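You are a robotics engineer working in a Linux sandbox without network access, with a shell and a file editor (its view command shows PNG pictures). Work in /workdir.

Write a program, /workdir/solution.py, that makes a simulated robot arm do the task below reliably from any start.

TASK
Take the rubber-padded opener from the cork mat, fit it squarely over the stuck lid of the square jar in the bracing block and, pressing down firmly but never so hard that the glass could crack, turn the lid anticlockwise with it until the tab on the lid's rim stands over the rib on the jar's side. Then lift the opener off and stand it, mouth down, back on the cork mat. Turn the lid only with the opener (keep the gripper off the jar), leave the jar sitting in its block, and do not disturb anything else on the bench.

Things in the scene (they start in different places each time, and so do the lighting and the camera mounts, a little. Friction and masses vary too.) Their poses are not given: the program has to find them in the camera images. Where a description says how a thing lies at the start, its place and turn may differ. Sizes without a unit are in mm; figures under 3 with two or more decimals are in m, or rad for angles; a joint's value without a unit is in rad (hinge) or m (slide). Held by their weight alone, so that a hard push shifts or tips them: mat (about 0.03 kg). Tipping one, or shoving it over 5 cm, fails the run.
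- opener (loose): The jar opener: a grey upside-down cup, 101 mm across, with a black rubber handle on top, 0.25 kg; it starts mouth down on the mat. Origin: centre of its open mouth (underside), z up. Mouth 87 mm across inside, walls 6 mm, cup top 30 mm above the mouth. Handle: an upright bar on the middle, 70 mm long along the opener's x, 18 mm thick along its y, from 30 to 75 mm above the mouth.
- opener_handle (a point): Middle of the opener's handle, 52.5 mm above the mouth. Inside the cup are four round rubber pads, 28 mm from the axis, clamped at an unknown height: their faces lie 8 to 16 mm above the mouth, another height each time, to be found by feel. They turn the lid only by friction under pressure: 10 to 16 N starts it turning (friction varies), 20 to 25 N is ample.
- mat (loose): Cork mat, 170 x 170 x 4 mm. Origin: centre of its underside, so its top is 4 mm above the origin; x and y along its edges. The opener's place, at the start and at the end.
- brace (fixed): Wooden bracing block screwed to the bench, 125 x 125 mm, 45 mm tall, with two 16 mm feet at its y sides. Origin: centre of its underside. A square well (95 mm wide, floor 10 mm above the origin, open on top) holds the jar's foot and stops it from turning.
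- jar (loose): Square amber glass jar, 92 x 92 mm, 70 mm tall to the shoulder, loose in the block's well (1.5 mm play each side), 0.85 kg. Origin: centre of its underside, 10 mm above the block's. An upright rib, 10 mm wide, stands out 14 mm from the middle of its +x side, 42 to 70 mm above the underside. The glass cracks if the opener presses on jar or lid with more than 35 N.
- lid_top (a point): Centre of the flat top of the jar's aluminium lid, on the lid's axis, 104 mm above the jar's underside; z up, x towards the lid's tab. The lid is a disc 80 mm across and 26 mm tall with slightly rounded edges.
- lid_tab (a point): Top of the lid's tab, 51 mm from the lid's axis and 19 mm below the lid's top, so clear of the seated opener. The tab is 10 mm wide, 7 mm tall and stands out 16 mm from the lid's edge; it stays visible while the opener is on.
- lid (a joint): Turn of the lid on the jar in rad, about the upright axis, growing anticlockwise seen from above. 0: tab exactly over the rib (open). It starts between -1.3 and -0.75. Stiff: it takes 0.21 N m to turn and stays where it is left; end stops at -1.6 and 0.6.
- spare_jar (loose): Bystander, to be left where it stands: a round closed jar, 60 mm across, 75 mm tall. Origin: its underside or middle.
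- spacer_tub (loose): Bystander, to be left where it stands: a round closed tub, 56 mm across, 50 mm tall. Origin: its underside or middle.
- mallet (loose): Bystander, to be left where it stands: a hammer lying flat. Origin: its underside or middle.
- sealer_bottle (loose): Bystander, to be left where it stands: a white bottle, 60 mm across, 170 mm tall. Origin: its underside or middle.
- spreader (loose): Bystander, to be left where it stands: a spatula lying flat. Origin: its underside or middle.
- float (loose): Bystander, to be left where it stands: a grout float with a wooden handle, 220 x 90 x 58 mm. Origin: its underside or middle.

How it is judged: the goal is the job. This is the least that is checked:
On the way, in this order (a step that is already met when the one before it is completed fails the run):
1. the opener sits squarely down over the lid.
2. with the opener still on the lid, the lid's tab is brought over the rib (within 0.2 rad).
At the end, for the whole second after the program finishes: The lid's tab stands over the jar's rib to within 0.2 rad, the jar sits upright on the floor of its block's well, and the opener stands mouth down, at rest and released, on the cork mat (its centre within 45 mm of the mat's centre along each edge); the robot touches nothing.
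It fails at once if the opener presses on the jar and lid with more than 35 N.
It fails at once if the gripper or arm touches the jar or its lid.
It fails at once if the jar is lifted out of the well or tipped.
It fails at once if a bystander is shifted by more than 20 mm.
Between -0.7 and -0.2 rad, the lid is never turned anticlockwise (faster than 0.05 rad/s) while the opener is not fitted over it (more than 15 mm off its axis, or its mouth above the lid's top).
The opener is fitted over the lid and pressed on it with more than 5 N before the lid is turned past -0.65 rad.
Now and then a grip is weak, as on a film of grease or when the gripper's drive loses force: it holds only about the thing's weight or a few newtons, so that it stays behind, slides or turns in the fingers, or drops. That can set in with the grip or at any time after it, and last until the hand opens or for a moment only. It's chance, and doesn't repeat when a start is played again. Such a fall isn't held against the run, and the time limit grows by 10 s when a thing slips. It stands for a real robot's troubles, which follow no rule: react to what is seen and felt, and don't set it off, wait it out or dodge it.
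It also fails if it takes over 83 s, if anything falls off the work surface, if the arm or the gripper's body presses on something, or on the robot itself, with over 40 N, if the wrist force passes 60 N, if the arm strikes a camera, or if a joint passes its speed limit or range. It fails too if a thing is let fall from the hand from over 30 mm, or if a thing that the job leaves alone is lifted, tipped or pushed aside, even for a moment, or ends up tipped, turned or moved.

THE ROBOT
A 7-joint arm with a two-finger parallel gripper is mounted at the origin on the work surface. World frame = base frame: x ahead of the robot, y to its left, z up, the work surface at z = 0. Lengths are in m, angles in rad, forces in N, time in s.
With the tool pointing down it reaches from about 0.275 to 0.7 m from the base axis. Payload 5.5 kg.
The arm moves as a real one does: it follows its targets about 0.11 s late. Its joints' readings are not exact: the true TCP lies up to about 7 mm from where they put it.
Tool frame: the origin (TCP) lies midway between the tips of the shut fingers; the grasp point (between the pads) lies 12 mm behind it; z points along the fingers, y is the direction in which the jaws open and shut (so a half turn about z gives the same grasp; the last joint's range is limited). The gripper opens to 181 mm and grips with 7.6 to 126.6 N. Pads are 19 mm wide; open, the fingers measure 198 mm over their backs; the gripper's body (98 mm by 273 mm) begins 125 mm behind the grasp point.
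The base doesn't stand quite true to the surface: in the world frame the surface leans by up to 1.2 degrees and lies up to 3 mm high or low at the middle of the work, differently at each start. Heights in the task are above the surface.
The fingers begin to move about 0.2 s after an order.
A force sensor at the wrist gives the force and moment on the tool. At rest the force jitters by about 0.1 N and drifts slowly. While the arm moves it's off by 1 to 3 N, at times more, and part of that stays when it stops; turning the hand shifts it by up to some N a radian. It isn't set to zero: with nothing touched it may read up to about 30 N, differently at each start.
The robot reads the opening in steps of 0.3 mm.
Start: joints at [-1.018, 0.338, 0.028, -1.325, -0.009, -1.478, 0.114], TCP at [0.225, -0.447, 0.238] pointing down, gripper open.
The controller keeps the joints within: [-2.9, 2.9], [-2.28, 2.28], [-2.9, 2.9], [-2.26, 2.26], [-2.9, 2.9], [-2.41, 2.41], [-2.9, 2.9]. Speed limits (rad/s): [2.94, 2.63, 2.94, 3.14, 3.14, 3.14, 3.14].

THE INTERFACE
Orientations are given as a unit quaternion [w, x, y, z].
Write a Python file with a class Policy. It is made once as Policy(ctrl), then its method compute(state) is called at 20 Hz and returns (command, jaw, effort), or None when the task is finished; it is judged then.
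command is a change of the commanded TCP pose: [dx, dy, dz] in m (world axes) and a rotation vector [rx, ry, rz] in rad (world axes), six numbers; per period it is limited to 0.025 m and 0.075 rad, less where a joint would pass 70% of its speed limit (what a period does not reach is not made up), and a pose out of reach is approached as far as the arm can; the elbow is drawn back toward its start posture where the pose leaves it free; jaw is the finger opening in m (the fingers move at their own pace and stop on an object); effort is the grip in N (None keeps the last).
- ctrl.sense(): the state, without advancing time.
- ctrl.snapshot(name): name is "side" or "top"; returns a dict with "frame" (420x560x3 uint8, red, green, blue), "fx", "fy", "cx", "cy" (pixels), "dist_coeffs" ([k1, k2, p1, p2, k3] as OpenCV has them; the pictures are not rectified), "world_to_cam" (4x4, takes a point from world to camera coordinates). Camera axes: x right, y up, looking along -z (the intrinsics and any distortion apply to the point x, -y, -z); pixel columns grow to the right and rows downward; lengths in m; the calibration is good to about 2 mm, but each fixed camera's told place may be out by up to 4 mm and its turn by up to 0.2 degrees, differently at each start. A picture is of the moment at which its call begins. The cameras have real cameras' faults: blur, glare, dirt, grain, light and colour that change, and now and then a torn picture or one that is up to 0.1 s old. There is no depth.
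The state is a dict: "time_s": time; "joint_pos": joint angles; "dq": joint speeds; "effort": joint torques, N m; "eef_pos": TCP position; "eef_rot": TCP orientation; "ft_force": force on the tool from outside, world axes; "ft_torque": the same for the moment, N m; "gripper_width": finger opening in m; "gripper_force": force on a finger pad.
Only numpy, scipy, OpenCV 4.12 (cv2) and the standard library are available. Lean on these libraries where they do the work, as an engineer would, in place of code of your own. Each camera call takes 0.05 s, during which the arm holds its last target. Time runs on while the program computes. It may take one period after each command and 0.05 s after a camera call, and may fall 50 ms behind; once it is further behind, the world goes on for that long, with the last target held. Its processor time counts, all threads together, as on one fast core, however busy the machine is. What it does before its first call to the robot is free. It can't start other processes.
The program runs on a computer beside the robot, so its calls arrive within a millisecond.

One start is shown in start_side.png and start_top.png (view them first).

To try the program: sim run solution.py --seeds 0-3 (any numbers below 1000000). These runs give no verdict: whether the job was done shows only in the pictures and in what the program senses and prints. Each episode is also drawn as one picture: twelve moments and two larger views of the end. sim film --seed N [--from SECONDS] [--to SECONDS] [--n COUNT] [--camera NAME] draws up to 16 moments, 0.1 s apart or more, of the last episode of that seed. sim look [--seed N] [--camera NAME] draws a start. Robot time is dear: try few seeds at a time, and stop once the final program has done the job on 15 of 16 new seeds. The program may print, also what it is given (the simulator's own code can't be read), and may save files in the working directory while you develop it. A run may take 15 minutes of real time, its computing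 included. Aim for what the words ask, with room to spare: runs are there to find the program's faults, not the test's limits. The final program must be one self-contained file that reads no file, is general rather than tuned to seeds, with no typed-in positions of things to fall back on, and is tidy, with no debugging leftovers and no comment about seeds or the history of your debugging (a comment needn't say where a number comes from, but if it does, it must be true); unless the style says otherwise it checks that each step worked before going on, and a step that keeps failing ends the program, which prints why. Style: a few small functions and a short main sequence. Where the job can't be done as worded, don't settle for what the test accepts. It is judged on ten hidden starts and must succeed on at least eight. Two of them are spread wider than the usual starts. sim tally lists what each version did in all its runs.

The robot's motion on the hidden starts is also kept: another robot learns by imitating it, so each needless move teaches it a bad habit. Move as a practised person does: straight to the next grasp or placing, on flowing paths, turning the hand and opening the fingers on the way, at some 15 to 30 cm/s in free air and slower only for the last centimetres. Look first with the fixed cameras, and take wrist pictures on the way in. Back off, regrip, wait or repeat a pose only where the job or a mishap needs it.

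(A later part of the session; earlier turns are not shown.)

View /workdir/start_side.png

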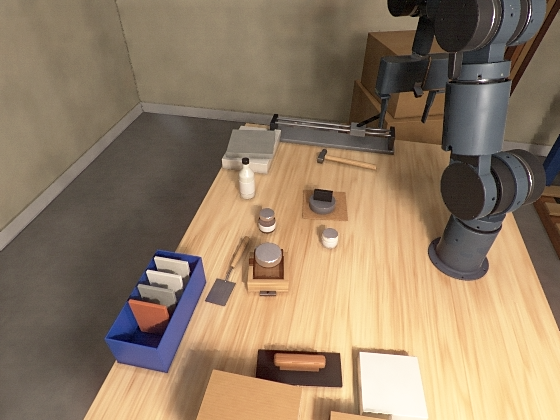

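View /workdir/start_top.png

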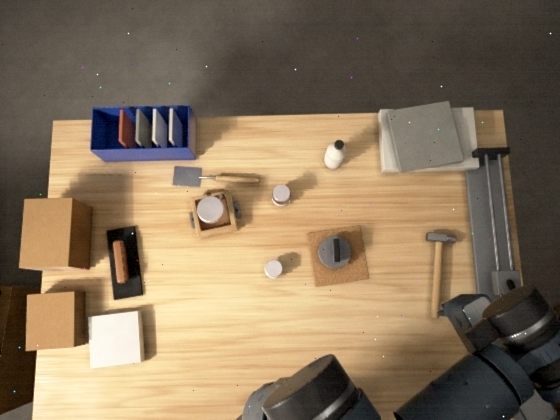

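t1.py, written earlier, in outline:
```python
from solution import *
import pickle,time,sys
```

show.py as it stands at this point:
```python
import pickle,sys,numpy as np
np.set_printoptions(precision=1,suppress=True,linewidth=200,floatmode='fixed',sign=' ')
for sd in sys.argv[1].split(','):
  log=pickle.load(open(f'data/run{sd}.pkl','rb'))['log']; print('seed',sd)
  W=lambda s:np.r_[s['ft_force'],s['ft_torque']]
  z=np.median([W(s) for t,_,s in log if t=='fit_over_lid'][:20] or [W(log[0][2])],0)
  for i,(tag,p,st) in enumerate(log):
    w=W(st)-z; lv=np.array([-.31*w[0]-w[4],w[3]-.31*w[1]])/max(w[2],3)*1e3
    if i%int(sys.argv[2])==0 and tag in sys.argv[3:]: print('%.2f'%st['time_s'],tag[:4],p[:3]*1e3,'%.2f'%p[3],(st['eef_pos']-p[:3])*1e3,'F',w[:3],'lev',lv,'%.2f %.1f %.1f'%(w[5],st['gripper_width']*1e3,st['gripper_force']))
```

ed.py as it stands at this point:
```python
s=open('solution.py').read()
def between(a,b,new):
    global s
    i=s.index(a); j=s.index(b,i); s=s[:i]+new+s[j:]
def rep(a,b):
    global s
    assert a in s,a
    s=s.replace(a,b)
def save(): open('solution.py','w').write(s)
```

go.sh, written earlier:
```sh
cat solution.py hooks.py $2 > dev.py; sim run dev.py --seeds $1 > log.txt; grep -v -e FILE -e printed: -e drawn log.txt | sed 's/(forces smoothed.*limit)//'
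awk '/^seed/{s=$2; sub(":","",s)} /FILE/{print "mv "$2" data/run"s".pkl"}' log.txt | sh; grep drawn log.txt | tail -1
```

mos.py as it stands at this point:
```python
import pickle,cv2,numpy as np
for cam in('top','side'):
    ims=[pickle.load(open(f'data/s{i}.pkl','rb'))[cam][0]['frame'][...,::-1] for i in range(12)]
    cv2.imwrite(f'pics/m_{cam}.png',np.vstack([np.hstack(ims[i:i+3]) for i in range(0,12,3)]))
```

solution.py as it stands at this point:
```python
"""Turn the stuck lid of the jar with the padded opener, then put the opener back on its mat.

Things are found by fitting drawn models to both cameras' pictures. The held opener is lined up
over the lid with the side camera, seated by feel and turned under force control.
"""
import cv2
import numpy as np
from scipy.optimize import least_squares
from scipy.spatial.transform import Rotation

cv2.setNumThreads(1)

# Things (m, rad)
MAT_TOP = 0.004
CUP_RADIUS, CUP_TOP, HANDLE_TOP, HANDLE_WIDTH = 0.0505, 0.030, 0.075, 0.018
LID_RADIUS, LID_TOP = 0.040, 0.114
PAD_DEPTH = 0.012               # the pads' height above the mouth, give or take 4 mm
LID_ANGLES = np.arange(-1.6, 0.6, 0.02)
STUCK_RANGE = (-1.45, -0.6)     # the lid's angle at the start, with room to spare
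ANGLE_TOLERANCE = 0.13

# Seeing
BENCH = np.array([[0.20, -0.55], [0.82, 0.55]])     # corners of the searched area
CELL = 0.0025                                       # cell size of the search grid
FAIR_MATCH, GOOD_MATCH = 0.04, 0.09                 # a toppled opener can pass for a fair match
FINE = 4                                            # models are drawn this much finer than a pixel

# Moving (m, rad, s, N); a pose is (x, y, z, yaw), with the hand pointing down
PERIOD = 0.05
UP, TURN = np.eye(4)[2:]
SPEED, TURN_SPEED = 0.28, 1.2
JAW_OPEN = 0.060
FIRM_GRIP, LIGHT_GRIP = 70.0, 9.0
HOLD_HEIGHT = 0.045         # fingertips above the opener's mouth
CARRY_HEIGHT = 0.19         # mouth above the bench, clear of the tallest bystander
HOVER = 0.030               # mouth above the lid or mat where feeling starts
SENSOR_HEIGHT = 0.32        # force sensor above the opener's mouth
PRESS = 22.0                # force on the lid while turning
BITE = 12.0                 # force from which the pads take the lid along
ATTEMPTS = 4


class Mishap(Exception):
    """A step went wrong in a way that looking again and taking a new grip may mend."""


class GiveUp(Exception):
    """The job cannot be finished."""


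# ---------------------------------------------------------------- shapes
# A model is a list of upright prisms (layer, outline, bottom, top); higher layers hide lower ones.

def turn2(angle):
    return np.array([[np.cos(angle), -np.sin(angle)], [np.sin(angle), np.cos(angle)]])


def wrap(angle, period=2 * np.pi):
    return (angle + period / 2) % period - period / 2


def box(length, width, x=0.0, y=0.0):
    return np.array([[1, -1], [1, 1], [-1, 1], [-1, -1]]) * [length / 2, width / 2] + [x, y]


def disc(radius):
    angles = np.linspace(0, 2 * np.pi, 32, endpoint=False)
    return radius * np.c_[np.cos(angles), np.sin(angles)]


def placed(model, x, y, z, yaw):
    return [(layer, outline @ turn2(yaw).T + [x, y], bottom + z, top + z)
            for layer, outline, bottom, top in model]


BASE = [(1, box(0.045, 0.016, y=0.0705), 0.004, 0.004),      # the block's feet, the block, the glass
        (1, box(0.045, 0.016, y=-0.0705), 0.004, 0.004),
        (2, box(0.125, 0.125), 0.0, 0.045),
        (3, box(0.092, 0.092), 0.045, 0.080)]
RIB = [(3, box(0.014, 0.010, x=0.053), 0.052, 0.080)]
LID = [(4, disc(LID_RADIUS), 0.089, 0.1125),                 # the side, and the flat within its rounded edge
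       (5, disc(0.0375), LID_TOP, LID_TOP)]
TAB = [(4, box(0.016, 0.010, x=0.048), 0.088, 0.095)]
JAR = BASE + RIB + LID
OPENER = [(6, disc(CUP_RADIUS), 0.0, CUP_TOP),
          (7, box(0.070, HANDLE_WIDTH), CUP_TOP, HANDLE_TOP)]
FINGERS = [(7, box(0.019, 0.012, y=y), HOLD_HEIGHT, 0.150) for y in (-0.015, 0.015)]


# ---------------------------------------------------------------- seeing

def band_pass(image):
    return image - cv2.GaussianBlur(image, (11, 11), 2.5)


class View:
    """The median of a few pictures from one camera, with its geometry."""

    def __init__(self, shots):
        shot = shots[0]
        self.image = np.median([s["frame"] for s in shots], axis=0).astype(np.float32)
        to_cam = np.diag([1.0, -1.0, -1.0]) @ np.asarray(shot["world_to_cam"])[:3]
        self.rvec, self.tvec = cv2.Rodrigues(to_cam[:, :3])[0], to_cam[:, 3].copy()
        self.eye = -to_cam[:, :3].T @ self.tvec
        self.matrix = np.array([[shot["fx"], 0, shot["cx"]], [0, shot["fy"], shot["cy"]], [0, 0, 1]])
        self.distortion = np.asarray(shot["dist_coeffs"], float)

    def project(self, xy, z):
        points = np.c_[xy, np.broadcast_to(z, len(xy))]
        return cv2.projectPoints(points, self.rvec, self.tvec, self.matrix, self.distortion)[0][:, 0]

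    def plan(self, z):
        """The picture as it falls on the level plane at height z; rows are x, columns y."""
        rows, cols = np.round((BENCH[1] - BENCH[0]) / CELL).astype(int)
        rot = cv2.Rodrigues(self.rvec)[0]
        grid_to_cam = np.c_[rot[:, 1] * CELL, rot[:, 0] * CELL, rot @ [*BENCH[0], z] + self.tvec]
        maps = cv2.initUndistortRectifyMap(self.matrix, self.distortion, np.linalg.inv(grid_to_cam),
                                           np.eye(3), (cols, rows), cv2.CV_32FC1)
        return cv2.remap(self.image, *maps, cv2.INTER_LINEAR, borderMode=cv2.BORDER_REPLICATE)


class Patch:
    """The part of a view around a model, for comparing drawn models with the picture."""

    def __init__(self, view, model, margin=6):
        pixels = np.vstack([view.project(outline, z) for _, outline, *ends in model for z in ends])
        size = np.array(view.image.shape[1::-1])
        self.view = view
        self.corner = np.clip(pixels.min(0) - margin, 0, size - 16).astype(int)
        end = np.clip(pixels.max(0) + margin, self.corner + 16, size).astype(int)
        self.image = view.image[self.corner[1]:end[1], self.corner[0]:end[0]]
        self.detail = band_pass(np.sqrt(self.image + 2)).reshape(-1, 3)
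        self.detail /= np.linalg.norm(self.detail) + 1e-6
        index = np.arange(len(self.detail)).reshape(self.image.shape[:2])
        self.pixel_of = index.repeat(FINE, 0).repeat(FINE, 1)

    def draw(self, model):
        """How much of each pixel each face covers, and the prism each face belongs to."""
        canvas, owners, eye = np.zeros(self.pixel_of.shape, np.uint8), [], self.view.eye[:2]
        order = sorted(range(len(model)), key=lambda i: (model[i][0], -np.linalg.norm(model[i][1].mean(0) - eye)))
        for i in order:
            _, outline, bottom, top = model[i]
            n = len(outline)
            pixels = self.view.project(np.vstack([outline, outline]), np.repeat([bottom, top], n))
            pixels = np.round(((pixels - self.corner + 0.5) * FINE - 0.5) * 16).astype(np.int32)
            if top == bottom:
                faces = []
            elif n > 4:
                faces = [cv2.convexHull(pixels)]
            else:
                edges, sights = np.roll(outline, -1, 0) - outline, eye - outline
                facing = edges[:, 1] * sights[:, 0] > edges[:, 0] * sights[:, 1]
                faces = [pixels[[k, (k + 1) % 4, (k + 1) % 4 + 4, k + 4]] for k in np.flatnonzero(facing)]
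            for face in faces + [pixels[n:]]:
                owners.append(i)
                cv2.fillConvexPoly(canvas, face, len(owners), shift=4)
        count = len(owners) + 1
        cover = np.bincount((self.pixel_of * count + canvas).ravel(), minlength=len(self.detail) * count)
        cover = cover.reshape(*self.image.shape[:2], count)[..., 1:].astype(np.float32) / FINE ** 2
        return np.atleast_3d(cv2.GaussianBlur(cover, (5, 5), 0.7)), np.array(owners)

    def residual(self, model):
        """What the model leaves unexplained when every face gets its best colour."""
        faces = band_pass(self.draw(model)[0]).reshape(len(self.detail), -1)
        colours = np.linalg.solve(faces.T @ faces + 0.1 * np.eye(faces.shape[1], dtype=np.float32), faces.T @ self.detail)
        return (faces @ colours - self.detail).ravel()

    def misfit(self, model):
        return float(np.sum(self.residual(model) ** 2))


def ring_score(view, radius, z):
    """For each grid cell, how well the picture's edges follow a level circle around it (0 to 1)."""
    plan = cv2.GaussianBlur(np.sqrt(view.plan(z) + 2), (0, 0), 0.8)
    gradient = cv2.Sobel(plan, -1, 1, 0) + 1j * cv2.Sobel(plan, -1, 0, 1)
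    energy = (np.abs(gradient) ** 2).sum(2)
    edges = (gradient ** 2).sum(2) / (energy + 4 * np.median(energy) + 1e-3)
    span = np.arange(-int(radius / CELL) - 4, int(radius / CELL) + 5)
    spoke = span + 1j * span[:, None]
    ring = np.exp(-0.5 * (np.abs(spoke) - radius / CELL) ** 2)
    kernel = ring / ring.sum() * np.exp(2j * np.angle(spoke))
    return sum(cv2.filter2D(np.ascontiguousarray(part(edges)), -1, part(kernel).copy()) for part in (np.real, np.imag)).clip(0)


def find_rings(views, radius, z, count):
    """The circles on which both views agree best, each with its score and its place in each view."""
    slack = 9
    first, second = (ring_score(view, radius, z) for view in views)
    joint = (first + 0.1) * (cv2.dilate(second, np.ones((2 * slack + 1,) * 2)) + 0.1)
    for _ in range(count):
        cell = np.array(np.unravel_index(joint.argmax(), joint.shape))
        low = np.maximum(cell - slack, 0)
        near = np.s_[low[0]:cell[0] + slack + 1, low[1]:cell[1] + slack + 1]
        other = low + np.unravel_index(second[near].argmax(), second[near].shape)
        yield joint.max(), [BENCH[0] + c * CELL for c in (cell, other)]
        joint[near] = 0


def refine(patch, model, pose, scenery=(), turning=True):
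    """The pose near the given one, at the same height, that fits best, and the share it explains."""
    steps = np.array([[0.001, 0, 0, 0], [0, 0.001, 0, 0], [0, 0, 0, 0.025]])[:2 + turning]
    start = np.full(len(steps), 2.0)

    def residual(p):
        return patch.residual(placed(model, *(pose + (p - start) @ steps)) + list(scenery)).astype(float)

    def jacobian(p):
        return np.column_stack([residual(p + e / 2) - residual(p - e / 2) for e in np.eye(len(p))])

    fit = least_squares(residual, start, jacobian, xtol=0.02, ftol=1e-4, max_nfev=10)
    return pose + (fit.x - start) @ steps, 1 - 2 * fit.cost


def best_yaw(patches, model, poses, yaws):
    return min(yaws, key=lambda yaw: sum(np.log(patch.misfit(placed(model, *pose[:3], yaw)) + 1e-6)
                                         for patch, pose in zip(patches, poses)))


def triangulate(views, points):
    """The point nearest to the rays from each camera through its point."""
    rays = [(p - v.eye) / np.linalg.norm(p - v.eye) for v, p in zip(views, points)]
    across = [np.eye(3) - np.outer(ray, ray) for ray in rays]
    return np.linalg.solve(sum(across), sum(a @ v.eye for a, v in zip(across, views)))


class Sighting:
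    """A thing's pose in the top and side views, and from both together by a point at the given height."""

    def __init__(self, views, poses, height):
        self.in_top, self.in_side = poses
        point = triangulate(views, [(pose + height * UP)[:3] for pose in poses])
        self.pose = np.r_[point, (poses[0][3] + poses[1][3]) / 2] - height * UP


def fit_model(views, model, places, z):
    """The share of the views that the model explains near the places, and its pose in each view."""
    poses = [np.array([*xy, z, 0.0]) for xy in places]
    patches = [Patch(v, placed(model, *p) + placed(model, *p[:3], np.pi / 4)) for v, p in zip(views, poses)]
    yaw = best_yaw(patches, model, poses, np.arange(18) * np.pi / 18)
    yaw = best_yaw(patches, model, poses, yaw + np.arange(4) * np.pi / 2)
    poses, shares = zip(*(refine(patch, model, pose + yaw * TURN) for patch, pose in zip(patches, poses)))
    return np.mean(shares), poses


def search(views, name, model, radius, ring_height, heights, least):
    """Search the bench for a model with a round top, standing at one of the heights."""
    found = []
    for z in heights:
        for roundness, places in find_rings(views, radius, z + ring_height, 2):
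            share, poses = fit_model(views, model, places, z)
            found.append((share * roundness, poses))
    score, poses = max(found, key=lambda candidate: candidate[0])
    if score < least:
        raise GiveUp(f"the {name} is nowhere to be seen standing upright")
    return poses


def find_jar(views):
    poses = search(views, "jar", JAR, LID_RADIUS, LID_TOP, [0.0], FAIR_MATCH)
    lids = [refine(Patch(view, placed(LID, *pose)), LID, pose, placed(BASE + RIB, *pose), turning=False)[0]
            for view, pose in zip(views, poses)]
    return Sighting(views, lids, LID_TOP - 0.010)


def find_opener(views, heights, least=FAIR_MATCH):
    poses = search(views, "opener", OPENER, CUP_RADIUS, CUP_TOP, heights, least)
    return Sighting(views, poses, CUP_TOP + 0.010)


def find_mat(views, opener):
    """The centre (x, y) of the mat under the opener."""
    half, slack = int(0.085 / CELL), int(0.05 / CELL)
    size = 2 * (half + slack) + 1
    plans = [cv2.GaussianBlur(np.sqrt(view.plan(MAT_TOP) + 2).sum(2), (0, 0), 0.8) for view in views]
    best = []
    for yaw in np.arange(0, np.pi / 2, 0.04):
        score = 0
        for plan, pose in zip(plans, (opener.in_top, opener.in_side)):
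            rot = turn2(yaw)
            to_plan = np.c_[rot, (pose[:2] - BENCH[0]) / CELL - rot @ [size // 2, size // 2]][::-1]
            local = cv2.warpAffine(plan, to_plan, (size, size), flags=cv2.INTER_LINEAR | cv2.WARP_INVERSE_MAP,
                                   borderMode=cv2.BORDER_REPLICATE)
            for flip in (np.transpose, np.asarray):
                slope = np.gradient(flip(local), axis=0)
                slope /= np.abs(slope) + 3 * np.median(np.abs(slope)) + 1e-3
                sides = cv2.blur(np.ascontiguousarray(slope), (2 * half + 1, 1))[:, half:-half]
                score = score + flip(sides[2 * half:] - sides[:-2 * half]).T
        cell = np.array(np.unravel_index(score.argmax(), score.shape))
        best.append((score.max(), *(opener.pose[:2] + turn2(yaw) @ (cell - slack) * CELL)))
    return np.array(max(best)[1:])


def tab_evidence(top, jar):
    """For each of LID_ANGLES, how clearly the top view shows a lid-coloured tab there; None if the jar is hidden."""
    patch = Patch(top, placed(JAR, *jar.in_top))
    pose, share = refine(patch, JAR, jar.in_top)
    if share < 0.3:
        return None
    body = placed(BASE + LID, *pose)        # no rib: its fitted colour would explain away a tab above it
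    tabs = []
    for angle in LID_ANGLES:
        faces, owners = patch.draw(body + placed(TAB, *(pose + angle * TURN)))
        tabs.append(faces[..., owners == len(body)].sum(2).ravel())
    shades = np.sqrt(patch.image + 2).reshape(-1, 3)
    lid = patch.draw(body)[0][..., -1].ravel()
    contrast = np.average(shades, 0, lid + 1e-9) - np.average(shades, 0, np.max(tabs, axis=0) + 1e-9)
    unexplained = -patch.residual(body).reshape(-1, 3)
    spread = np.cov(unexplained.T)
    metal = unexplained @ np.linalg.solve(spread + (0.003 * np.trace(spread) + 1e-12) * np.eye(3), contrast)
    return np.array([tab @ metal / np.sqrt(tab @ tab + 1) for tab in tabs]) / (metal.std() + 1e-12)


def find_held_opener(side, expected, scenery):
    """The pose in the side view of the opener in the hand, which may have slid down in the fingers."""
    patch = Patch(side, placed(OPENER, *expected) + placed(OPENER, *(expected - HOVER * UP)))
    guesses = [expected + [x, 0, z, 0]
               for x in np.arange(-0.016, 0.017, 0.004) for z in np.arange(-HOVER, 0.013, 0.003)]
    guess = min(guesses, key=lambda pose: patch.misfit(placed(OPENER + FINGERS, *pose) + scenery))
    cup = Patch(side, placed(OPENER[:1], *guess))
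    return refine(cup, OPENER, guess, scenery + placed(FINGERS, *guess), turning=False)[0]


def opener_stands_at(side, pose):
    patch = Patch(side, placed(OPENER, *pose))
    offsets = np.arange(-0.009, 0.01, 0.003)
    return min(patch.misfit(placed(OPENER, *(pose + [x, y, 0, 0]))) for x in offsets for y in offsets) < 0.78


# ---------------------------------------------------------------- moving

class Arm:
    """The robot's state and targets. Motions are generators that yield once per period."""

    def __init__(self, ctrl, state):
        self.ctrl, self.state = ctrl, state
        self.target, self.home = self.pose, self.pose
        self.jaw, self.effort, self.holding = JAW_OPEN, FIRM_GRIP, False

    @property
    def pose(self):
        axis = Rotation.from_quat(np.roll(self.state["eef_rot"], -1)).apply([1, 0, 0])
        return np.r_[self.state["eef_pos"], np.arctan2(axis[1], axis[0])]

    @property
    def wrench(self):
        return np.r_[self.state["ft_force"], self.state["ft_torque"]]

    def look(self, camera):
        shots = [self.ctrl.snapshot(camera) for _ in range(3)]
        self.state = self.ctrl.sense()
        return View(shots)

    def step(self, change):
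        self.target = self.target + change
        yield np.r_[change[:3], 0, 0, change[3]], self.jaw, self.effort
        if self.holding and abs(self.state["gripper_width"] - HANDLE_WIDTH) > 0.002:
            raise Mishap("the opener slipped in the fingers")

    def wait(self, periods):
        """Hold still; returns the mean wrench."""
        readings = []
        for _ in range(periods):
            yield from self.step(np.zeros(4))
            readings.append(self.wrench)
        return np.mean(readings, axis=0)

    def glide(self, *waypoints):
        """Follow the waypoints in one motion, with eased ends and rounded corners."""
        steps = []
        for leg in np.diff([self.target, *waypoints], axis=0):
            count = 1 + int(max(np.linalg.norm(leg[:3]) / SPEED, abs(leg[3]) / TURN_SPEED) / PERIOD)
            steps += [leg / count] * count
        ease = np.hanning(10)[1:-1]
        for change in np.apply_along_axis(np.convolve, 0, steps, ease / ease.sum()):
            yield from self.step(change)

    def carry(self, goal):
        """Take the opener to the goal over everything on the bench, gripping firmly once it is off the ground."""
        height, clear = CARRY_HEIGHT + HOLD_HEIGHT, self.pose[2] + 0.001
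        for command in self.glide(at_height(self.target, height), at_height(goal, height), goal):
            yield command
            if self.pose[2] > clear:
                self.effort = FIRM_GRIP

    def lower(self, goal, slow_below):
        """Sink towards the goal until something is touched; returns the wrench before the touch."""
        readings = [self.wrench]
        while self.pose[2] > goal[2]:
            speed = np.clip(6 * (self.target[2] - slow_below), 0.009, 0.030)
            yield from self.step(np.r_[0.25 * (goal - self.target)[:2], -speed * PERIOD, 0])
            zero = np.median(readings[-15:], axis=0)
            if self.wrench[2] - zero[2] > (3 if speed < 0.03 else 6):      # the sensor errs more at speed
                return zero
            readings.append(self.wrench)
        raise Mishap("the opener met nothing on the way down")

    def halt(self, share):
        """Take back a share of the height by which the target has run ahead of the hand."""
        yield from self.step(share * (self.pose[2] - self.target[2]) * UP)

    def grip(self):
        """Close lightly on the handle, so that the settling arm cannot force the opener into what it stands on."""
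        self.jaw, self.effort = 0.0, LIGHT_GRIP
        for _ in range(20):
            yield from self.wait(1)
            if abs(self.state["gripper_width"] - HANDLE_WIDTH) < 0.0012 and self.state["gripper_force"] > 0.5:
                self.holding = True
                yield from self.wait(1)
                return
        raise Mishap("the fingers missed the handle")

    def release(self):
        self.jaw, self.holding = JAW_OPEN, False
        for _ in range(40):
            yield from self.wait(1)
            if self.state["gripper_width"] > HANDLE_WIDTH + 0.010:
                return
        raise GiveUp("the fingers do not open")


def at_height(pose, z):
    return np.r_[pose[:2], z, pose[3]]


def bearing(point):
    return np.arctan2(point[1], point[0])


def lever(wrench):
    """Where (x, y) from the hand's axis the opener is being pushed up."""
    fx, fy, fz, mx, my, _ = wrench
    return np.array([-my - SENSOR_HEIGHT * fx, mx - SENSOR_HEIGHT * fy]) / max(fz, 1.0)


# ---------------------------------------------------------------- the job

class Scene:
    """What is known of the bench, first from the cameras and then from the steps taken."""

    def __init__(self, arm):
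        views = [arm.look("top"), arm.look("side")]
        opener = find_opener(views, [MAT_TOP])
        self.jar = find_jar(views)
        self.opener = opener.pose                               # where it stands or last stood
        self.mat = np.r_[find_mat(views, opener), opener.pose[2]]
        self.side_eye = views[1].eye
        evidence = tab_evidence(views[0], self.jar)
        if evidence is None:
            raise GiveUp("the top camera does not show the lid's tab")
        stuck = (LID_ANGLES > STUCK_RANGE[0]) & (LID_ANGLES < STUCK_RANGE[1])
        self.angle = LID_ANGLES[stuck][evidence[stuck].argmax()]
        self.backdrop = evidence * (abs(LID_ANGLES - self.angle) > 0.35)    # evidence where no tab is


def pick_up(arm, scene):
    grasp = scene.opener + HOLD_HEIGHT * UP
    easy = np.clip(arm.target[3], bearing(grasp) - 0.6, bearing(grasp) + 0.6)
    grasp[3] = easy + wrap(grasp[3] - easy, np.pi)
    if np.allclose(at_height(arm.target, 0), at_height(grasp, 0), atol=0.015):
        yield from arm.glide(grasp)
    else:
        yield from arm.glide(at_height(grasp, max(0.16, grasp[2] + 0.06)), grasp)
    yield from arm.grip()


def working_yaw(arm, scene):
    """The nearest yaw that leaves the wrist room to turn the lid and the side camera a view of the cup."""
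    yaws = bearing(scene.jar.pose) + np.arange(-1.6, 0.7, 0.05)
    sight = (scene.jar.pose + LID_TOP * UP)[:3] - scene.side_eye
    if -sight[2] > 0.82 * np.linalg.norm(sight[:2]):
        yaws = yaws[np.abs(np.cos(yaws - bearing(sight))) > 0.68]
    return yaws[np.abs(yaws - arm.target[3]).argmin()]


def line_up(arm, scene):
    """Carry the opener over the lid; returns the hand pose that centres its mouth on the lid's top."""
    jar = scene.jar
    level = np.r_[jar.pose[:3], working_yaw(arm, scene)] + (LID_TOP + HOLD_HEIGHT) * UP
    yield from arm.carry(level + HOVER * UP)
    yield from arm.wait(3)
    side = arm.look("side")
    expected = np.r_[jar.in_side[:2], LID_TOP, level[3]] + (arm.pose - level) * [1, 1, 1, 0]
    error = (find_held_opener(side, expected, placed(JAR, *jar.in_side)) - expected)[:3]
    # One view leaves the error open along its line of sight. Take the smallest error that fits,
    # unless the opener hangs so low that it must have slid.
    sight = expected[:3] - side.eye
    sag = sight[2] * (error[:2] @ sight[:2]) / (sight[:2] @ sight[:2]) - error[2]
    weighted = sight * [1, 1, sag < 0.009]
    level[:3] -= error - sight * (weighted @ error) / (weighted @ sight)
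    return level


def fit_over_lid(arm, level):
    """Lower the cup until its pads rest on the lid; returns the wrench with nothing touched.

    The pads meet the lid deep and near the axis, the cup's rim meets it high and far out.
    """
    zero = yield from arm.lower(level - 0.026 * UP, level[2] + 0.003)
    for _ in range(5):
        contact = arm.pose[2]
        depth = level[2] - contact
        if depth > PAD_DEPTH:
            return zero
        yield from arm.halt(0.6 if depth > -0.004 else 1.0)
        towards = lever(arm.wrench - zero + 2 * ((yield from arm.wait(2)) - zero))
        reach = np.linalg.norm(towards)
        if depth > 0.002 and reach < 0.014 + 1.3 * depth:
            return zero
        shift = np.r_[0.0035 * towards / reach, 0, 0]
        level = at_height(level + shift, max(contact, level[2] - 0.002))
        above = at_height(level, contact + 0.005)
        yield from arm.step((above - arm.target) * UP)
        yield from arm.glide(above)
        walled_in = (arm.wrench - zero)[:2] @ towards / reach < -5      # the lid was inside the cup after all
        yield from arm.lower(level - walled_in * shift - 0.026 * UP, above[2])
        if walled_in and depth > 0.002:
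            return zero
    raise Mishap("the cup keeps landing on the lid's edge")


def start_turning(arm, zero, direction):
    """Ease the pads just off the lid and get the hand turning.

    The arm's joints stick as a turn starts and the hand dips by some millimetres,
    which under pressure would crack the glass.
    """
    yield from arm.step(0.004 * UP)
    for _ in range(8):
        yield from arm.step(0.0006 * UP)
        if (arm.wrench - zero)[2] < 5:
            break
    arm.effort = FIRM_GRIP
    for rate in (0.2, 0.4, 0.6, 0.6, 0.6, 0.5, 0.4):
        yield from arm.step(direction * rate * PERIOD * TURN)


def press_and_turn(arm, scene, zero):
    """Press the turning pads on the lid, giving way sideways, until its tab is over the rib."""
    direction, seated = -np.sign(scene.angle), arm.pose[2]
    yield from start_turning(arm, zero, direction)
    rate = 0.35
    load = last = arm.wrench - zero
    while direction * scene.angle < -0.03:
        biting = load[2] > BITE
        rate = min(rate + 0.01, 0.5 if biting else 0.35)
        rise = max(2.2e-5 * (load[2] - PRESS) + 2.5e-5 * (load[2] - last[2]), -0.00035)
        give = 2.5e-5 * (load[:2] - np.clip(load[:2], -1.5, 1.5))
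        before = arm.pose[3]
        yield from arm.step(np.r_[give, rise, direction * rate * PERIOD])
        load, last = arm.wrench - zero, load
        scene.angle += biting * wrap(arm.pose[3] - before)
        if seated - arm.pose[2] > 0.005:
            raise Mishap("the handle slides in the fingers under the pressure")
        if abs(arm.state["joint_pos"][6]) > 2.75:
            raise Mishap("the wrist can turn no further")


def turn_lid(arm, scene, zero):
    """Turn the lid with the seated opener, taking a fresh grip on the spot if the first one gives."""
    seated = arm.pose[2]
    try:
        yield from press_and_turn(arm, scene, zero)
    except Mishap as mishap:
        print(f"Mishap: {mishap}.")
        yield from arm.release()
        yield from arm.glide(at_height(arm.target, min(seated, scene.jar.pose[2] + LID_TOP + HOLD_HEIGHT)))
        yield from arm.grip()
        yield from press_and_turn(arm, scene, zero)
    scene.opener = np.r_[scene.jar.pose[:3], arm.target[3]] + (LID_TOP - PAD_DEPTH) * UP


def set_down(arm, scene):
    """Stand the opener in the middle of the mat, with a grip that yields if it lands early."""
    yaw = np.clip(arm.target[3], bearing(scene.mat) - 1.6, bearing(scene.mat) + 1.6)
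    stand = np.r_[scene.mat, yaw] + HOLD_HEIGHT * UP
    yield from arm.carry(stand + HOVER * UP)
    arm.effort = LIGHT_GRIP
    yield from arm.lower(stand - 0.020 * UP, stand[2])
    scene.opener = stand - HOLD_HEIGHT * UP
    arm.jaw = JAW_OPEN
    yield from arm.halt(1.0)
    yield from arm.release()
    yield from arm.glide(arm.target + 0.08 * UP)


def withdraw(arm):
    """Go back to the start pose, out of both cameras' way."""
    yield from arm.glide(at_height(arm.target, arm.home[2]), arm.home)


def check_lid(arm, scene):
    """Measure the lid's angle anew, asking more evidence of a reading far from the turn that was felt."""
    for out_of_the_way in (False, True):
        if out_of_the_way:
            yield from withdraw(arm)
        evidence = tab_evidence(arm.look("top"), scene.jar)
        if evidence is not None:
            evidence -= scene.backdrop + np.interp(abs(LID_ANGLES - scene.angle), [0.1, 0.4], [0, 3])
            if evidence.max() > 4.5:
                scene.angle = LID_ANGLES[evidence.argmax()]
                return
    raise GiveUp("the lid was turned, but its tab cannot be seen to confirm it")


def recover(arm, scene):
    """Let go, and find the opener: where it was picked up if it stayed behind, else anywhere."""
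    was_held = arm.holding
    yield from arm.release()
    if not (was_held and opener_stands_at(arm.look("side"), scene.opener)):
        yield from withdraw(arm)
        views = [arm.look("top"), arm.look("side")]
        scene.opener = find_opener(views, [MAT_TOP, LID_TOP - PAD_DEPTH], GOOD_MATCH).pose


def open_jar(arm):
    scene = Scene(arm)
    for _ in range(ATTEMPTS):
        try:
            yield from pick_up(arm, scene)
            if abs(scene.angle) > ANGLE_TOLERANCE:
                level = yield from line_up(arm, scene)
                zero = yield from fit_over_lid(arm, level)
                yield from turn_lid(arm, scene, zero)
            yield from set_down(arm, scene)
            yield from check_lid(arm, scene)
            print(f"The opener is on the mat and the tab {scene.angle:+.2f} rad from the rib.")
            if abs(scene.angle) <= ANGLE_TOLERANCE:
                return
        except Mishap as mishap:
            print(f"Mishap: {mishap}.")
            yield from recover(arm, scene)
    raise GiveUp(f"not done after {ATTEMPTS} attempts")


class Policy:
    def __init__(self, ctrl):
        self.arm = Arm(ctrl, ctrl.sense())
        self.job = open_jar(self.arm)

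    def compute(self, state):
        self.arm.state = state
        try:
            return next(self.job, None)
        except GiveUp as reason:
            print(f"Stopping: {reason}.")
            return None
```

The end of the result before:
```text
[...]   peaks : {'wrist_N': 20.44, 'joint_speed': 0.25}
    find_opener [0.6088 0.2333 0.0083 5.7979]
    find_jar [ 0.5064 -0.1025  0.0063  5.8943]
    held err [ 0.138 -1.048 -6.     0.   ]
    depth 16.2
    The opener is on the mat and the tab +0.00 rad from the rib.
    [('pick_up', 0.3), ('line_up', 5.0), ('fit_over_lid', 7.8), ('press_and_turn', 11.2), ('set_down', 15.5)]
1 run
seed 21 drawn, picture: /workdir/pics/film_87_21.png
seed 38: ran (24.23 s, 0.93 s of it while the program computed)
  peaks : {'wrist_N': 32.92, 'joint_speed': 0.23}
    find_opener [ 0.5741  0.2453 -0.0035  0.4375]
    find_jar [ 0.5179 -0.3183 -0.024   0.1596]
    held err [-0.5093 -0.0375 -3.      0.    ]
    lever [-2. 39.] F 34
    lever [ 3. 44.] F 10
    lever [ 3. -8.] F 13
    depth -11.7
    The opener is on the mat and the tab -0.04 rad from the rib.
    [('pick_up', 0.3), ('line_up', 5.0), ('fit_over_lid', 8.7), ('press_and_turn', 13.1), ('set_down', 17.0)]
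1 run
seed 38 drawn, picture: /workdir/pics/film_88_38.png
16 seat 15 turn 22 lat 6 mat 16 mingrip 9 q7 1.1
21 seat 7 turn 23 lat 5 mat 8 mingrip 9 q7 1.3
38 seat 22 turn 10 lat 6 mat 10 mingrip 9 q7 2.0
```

```bash
cd /workdir; cat > t13.py <<'E'
from t1 import *
rows=[]
for sd in sys.argv[1:]:
    D=pickle.load(open(f'data/run{sd}.pkl','rb')); V=[View(p[3]) for p in D['pics']]
    j=find_jar(V[:2]); ps=search(V[:2],'j',JAR,.04,.114,[0.],0); print(list(find_rings(V[:2],.04,.114,1)),ps,j.in_top,j.in_side)
    k,e,r=D['held'][0]; o=find_opener(V[:2],[.004])
    rows.append(np.hstack([overlay(V[0],placed(JAR,*j.in_top),4,48),overlay(V[1],placed(JAR,*j.in_side),4,48),overlay(V[1],placed(OPENER,*o.in_side),4,48),overlay(V[k],placed(OPENER,*r),4,48)]))
    if sd=='38': cv2.imwrite('pics/f.png',np.vstack([np.hstack([s['frame'][...,::-1] for s in p[3]]) for p in D['pics'][:2]]))
cv2.imwrite('pics/o.png',np.vstack(rows))
d=pickle.load(open('data/s38.pkl','rb'))
for sl in(np.s_[:3],np.s_[2:]): print(find_jar([View(d[c][sl]) for c in('top','side')]).pose)
E
python3 t13.py 38 16; python3 show.py 16 1 fit_over_lid | awk '$1>8.9' | head -44
```

View /workdir/pics/o.png

```text
[(np.float32(0.5495079), [array([ 0.5175, -0.3075]), array([ 0.5125, -0.285 ])])] (array([ 0.5177, -0.3126,  0.    ,  0.1447]), array([ 0.5125, -0.285 ,  0.    ,  0.1745])) [ 0.5178 -0.3127  0.      0.1447] [ 0.5124 -0.2834  0.      0.1745]
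[(np.float32(0.7984719), [array([0.5275, 0.0625]), array([0.535 , 0.0625])])] (array([0.529 , 0.0616, 0.    , 6.1258]), array([0.5354, 0.0613, 0.    , 6.1493])) [0.5295 0.0623 0.     6.1258] [0.5372 0.0583 0.     6.1493]
[ 0.5181 -0.3188 -0.0243  0.1592]
[ 0.5182 -0.3188 -0.0244  0.1586]
seed 16
8.95 fit_ [ 527.0   69.9  163.7] -0.68 [ 0.3 -1.3  1.7] F [ 0.2  0.3  0.1] lev [-21.6 -31.5] -0.00 17.3 70.0
9.00 fit_ [ 527.0   69.9  163.3] -0.68 [ 0.2 -1.3  2.1] F [ 0.2  0.4 -0.2] lev [-20.5 -35.6] -0.00 17.3 70.0
9.05 fit_ [ 527.0   69.9  162.8] -0.68 [ 0.2 -1.3  2.6] F [ 0.2  0.1  0.1] lev [-13.9 -10.6] -0.00 17.3 70.0
9.10 fit_ [ 527.0   69.9  162.4] -0.68 [ 0.2 -1.1  3.0] F [ 0.1  0.3  0.1] lev [ -5.1 -35.1] -0.01 17.3 70.0
9.15 fit_ [ 527.0   69.9  161.9] -0.68 [ 0.8 -0.6  3.4] F [-0.2  0.3  0.3] lev [  3.9 -29.8] 0.00 17.3 70.0
9.20 fit_ [ 527.0   69.9  161.5] -0.68 [ 1.8 -0.1  3.8] F [ 0.5  0.3  0.4] lev [-26.0 -24.4] -0.00 17.3 70.0
9.25 fit_ [ 527.0   69.9  161.0] -0.68 [ 1.9  0.1  3.8] F [ 0.2  0.2 -0.1] lev [-4.5 -5.7] -0.00 17.3 70.0
9.30 fit_ [ 527.0   69.9  160.6] -0.68 [ 1.4  0.0  3.5] F [ 0.1  0.2  0.2] lev [ -7.6 -25.5] 0.00 17.3 70.0
9.35 fit_ [ 527.0   69.9  160.1] -0.68 [ 1.0 -0.1  3.3] F [-0.3  0.2  0.2] lev [ 16.3 -25.5] 0.00 17.3 70.0
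9.40 fit_ [ 527.0   69.9  159.7] -0.68 [ 0.8 -0.1  3.2] F [-0.1 -0.2 -0.2] lev [ 5.5  3.6] 0.00 17.3 70.0
9.45 fit_ [ 527.0   69.9  159.2] -0.68 [ 0.7  0.0  3.2] F [ 0.0  0.2  0.2] lev [ -7.6 -21.4] -0.01 17.3 70.0
9.50 fit_ [ 527.0   69.9  158.8] -0.68 [ 0.7  0.2  3.2] F [-0.2  0.1 -0.0] lev [ 18.2 -12.8] -0.00 17.3 70.0
9.55 fit_ [ 527.0   69.9  158.3] -0.68 [ 0.7  0.3  3.3] F [ 0.1  0.3  0.1] lev [ -7.6 -26.5] -0.00 17.3 70.0
9.60 fit_ [ 527.0   69.9  157.9] -0.68 [ 0.7  0.4  3.4] F [-0.1  0.2  0.4] lev [  6.5 -25.0] 0.01 17.3 70.0
9.65 fit_ [ 527.0   69.9  157.4] -0.68 [ 0.7  0.4  3.2] F [-0.1  0.2  0.1] lev [  9.6 -24.0] -0.00 17.3 70.0
9.70 fit_ [ 527.0   69.9  157.0] -0.68 [ 0.5  0.4  2.8] F [-0.5  0.2  0.2] lev [ 47.9 -21.2] -0.00 17.3 70.0
9.75 fit_ [ 527.0   69.9  156.5] -0.68 [ 0.4  0.3  2.4] F [-0.1  0.2 -0.1] lev [  4.2 -16.1] 0.00 17.3 70.0
9.80 fit_ [ 527.0   69.9  156.1] -0.68 [ 0.3  0.3  2.0] F [ 0.0  0.4 -0.1] lev [ -7.3 -40.8] 0.00 17.3 70.0
9.85 fit_ [ 527.0   69.9  155.6] -0.68 [ 0.2  0.3  1.7] F [ 0.1 -0.1  0.0] lev [-15.8  11.0] 0.00 17.3 70.0
9.90 fit_ [ 527.0   69.9  155.2] -0.68 [ 0.1  0.3  1.5] F [ 0.0  0.0  0.3] lev [-6.2 -1.0] 0.00 17.3 70.0
9.95 fit_ [ 527.0   69.9  154.7] -0.68 [ 0.1  0.3  1.4] F [ 0.2  0.4  0.3] lev [-23.8 -39.1] -0.00 17.3 70.0
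10.00 fit_ [ 527.0   69.9  154.3] -0.68 [ 0.1  0.4  1.3] F [-0.1  0.2 -0.1] lev [ 10.8 -21.8] 0.00 17.3 70.0
10.05 fit_ [ 527.0   69.9  153.8] -0.68 [ 0.1  0.4  1.3] F [ 0.1  0.0 -0.2] lev [-12.7  -2.1] 0.00 17.3 70.0
10.10 fit_ [ 527.0   69.9  153.4] -0.68 [ 0.1  0.4  1.3] F [ 0.1  0.3 -0.0] lev [-14.4 -31.8] -0.01 17.3 70.0
10.15 fit_ [ 527.0   69.9  152.9] -0.68 [ 0.1  0.5  1.3] F [ 0.1  0.3 -0.0] lev [-12.4 -34.8] 0.00 17.3 70.0
10.20 fit_ [ 527.0   69.9  152.5] -0.68 [ 0.1  0.5  1.3] F [-0.1  0.3 -0.2] lev [  5.5 -24.9] -0.00 17.3 70.0
10.25 fit_ [ 527.0   69.9  152.0] -0.68 [ 0.1  0.6  1.3] F [-0.1  0.1 -0.3] lev [  7.6 -12.8] 0.00 17.3 70.0
10.30 fit_ [ 527.0   69.9  151.6] -0.68 [ 0.1  0.6  1.3] F [-0.1  0.0 -0.1] lev [ 8.9 -2.0] -0.01 17.3 70.0
10.35 fit_ [ 527.0   69.9  151.1] -0.68 [ 0.1  0.6  1.2] F [-0.0  0.4 -0.1] lev [  3.0 -37.0] 0.00 17.3 70.0
10.40 fit_ [ 527.0   69.9  150.7] -0.68 [ 0.1  0.7  1.2] F [-0.1  0.3 -0.3] lev [ 10.7 -32.5] 0.00 17.3 70.0
10.45 fit_ [ 527.0   69.9  150.2] -0.68 [ 0.1  0.7  1.2] F [-0.0  0.4  0.1] lev [  4.2 -41.9] -0.00 17.3 70.0
10.50 fit_ [ 527.0   69.9  149.8] -0.68 [ 0.1  0.8  1.2] F [-0.0  0.3  0.1] lev [  3.0 -26.2] -0.00 17.3 70.0
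10.55 fit_ [ 527.0   69.9  149.3] -0.68 [ 0.1  0.8  1.2] F [-0.0  0.3 -0.0] lev [  5.5 -33.0] -0.01 17.3 70.0
10.60 fit_ [ 527.0   69.9  148.9] -0.68 [ 0.1  0.8  1.2] F [-0.0  0.1  0.1] lev [  1.9 -13.0] 0.00 17.3 70.0
10.65 fit_ [ 527.0   69.9  148.4] -0.68 [ 0.1  0.9  1.2] F [ 0.1  0.2  2.0] lev [-31.6 -33.4] -0.00 17.3 70.0
10.70 fit_ [ 527.0   69.9  148.0] -0.68 [ 0.2  0.9  1.3] F [-0.8  0.4  8.3] lev [ -4.0 -23.8] -0.01 17.3 70.0
10.75 fit_ [ 527.0   69.9  148.7] -0.68 [ 0.2  1.0  0.3] F [-1.7  0.4 14.8] lev [ -2.1 -18.3] -0.02 17.3 70.0
10.80 fit_ [ 527.0   69.9  148.7] -0.68 [ 0.2  1.0  0.3] F [-1.6  0.1 14.8] lev [ -2.9 -14.8] -0.02 17.3 70.0
10.85 fit_ [ 527.0   69.9  148.7] -0.68 [ 0.2  1.0  0.3] F [-1.8  0.4 14.6] lev [ -0.5 -19.4] -0.02 17.3 70.0
```

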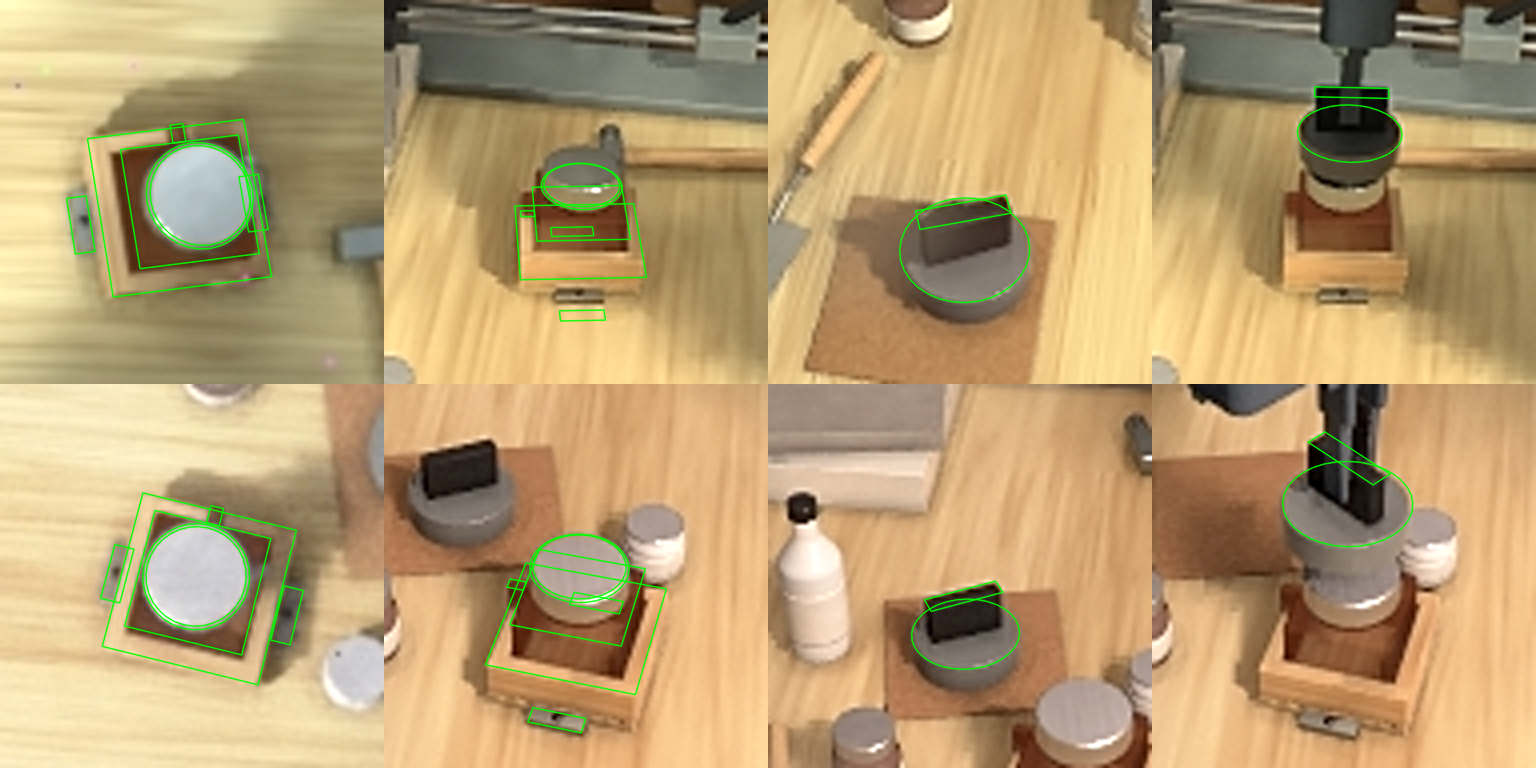

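```bash
cd /workdir; python3 - <<'E'
from ed import *
between("def fit_model","def search",'''def fit_model(views, model, places, z):
    """The share of the views that the model explains near the places, and its pose in each view."""
    poses = [np.array([*xy, z, 0.0]) for xy in places]
    poses[1][1] = poses[0][1]
    patches = [Patch(view, placed(model, *pose) + placed(model, *pose[:3], np.pi / 4), margin=7)
               for view, pose in zip(views, poses)]
    yaws = np.arange(18) * np.pi / 18
    yaw = best_yaw(patches[:1], model, poses, yaws)
    # From the side, a round thing's lower edge can pass for its top: settle y with the whole model.
    poses[1] = min((poses[1] + [0, y, 0, 0] for y in np.arange(-0.024, 0.025, 0.003)),
                   key=lambda pose: patches[1].misfit(placed(model, *pose[:3], yaw)))
    yaw = best_yaw(patches, model, poses, yaws)
    yaw = best_yaw(patches, model, poses, yaw + np.arange(4) * np.pi / 2)
    poses, shares = zip(*(refine(patch, model, pose + yaw * TURN) for patch, pose in zip(patches, poses)))
    return np.mean(shares), poses


''')
rep("def find_rings(views, radius, z, count):\n    \"\"\"The circles","def find_rings(views, radius, z, count=2):\n    \"\"\"The circles")
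rep("z + ring_height, 2)","z + ring_height)")
rep("        joint[near] = 0\n","        cv2.circle(joint, (int(cell[1]), int(cell[0])), int(radius / CELL), 0, cv2.FILLED)\n")
rep("0.009, 0.030)","*FEEL_SPEEDS)")
rep("(3 if speed < 0.03 else 6):      #","(3 if speed < FEEL_SPEEDS[1] else 6):   #")
rep("JAW_OPEN = 0.060","FEEL_SPEEDS = (0.009, 0.022)    # where a touch is expected, and just before\nJAW_OPEN = 0.060")
rep("[1, 1, sag < 0.009]","[1, 1, 1.4 if sag < 0.009 else 0]")
rep("np.arange(-HOVER, 0.013, 0.003)","np.arange(-HOVER, 0.019, 0.003)")
rep("placed(OPENER, *expected) + placed(OPENER, *(expected - HOVER * UP)))","placed(OPENER, *expected) + placed(OPENER, *(expected - HOVER * UP)), margin=8)")
rep("""        colours = np.linalg.solve(faces.T @ faces + 0.1 * np.eye(faces.shape[1], dtype=np.float32), faces.T @ self.detail)
""","""        ridge = 0.1 * np.eye(faces.shape[1], dtype=np.float32)
        colours = np.linalg.solve(faces.T @ faces + ridge, faces.T @ self.detail)
""")
rep("""    return sum(cv2.filter2D(np.ascontiguousarray(part(edges)), -1, part(kernel).copy()) for part in (np.real, np.imag)).clip(0)""","""    return sum(cv2.filter2D(part(edges).copy(), -1, part(kernel).copy()) for part in (np.real, np.imag)).clip(0)""")
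rep('of the mat under the opener."""','of the dark square under the opener."""')
rep("def opener_stands_at(side, pose):\n",'def opener_stands_at(side, pose):\n    """Whether the side view shows the opener within about a centimetre of the pose."""\n')
rep("def pick_up(arm, scene):\n",'def pick_up(arm, scene):\n    """Grip the handle from above, the way round that needs least turning."""\n')
rep("        towards = lever(arm.wrench - zero + 2 * ((yield from arm.wait(2)) - zero))\n","        first = arm.wrench\n        towards = lever((first + 2 * (yield from arm.wait(2))) / 3 - zero)\n")
save()
h=open('hooks.py').read().replace("a[0][2]/3","a[0][2]"); open('hooks.py','w').write(h)
E
cat > t14.py <<'E'
from t1 import *
class A:
    def __init__(s,d): s.d=d
    def look(s,c): return View(s.d[c][2:])
for i in range(40):
    d=pickle.load(open(f'data/s{i}.pkl','rb')); V=[View(d[c][2:]) for c in('top','side')]
    t=time.process_time(); sc=Scene(A(d)); t=time.process_time()-t; o=find_opener(V,[.004]); j=sc.jar
    sh=lambda M,s:np.round([1-Patch(v,placed(M,*p)).misfit(placed(M,*p)) for v,p in zip(V,(s.in_top,s.in_side))],2)
    print(i,'%.2f z %5.1f %5.1f'%(sc.angle,j.pose[2]*1e3,o.pose[2]*1e3-4),'tilt %5.2f'%np.degrees((j.pose[2]-o.pose[2]+.004)/np.linalg.norm((j.pose-o.pose)[:2])),sh(JAR,j),sh(OPENER,o),'dyaw %.2f t %.2f'%(o.in_top[3]-o.in_side[3],t))
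E
OMP_NUM_THREADS=1 python3 t14.py; sh go.sh 38
```

```text
0 -0.98 z  -1.3   3.4 tilt -0.54 [0.66 0.35] [0.32 0.49] dyaw 0.00 t 0.67
1 -1.06 z -20.6   4.5 tilt -2.69 [0.64 0.26] [0.57 0.59] dyaw 0.01 t 0.69
2 -0.90 z  -7.5  -1.6 tilt -0.60 [0.67 0.47] [0.43 0.45] dyaw 0.03 t 0.67
3 -0.92 z  -2.1  -2.5 tilt  0.04 [0.74 0.43] [0.54 0.46] dyaw -0.07 t 0.69
4 -0.78 z  -0.8  -2.5 tilt  0.22 [0.7  0.42] [0.42 0.29] dyaw 0.02 t 0.64
5 -1.00 z   5.1  -7.8 tilt  1.40 [0.71 0.27] [0.42 0.48] dyaw -0.04 t 0.63
6 -1.18 z   3.3   1.1 tilt  0.23 [0.67 0.41] [0.44 0.55] dyaw 0.01 t 0.63
7 -0.86 z   4.0  -7.3 tilt  1.12 [0.72 0.33] [0.49 0.46] dyaw 0.07 t 0.69
8 -0.94 z   6.1   0.2 tilt  0.83 [0.77 0.48] [0.41 0.57] dyaw 0.03 t 0.65
9 -0.88 z -11.6 -11.1 tilt -0.06 [0.67 0.41] [0.52 0.44] dyaw 0.06 t 0.65
10 -0.86 z  -5.8  -4.9 tilt -0.09 [0.69 0.42] [0.42 0.38] dyaw 0.08 t 0.62
11 -0.96 z  -0.4  -6.9 tilt  0.63 [0.73 0.45] [0.33 0.46] dyaw 0.01 t 0.61
12 -0.76 z  -0.2  -0.1 tilt -0.02 [0.69 0.33] [0.52 0.57] dyaw 0.04 t 0.62
13 -1.22 z   5.1   1.9 tilt  0.46 [0.65 0.37] [0.27 0.51] dyaw -0.02 t 0.63
14 -0.92 z  -0.9   2.5 tilt -0.55 [0.65 0.39] [0.38 0.41] dyaw 0.06 t 0.68
15 -1.14 z  -5.7  -0.6 tilt -0.61 [0.75 0.39] [0.46 0.53] dyaw 0.00 t 0.60
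16 -1.18 z   3.3   2.0 tilt  0.34 [0.7  0.29] [0.47 0.51] dyaw 0.01 t 0.59
17 -0.96 z   5.4   9.1 tilt -0.40 [0.59 0.42] [0.59 0.42] dyaw 0.01 t 0.61
18 -0.90 z  -2.7  -7.9 tilt  0.98 [0.64 0.27] [0.65 0.5 ] dyaw -0.06 t 0.69
19 -1.06 z   8.9   1.2 tilt  0.98 [0.71 0.32] [0.34 0.57] dyaw -0.01 t 0.65
20 -1.30 z  -3.9   2.5 tilt -0.70 [0.66 0.5 ] [0.42 0.53] dyaw 0.00 t 0.73
21 -1.18 z   6.5   4.4 tilt  0.34 [0.68 0.33] [0.22 0.27] dyaw 0.04 t 0.65
22 -1.20 z  -2.2  -1.7 tilt -0.04 [0.67 0.42] [0.35 0.46] dyaw -0.02 t 0.72
23 -0.92 z   2.3  -4.0 tilt  0.93 [0.71 0.4 ] [0.45 0.52] dyaw -0.10 t 0.64
24 -1.10 z  12.7   7.3 tilt  1.02 [0.72 0.4 ] [0.35 0.49] dyaw 0.06 t 0.63
25 -0.86 z   5.2  -1.2 tilt  1.15 [0.81 0.52] [0.4  0.48] dyaw 0.04 t 0.64
26 -0.84 z  -0.3  -6.1 tilt  0.57 [0.77 0.44] [0.42 0.49] dyaw 0.04 t 0.65
27 -1.12 z   1.5  -9.5 tilt  1.17 [0.51 0.25] [0.61 0.55] dyaw 0.04 t 0.63
28 -0.98 z   5.6   2.1 tilt  0.68 [0.61 0.36] [0.68 0.53] dyaw 0.04 t 0.62
29 -1.04 z   3.2  -8.0 tilt  1.15 [0.71 0.47] [0.35 0.24] dyaw 0.07 t 0.66
30 -0.90 z   2.1  -2.2 tilt  0.57 [0.77 0.38] [0.55 0.37] dyaw 0.02 t 0.64
31 -1.12 z   6.6   3.5 tilt  0.45 [0.67 0.37] [0.41 0.59] dyaw -0.03 t 0.63
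32 -1.20 z   7.2   1.9 tilt  0.88 [0.76 0.48] [0.39 0.53] dyaw 0.02 t 0.59
33 -1.26 z  -2.6  -8.2 tilt  0.73 [0.69 0.29] [0.35 0.47] dyaw 0.07 t 0.66
34 -1.22 z  -2.8  -9.1 tilt  0.84 [0.75 0.49] [0.58 0.44] dyaw 0.02 t 0.64
35 -0.96 z   0.0  -5.5 tilt  0.70 [0.69 0.34] [0.5  0.47] dyaw -0.01 t 0.63
36 -1.00 z   7.2   1.3 tilt  0.64 [0.78 0.44] [0.42 0.49] dyaw 0.02 t 0.66
37 -0.92 z  -2.8   2.7 tilt -0.78 [0.68 0.45] [0.41 0.57] dyaw -0.00 t 0.67
38 -1.04 z   2.0  -7.4 tilt  0.97 [0.74 0.37] [0.25 0.4 ] dyaw 0.13 t 0.71
39 -0.76 z   4.2  -5.7 tilt  1.02 [0.7  0.53] [0.48 0.54] dyaw 0.04 t 0.69
seed 38: ran (23.73 s, 1.18 s of it while the program computed)
  peaks : {'wrist_N': 20.55, 'joint_speed': 0.23}
    find_opener [ 0.574   0.2453 -0.0033  0.4299]
    find_jar [ 0.5157 -0.312   0.0025  0.1384]
    held err [-1.6071 -1.9717  0.      0.    ]
    lever [11. -4.] F 15
    depth 11.6
    The opener is on the mat and the tab -0.02 rad from the rib.
    [('pick_up', 0.3), ('line_up', 5.2), ('fit_over_lid', 8.8), ('press_and_turn', 12.3), ('set_down', 16.2)]
1 run
seed 38 drawn, picture: /workdir/pics/film_89_38.png
```

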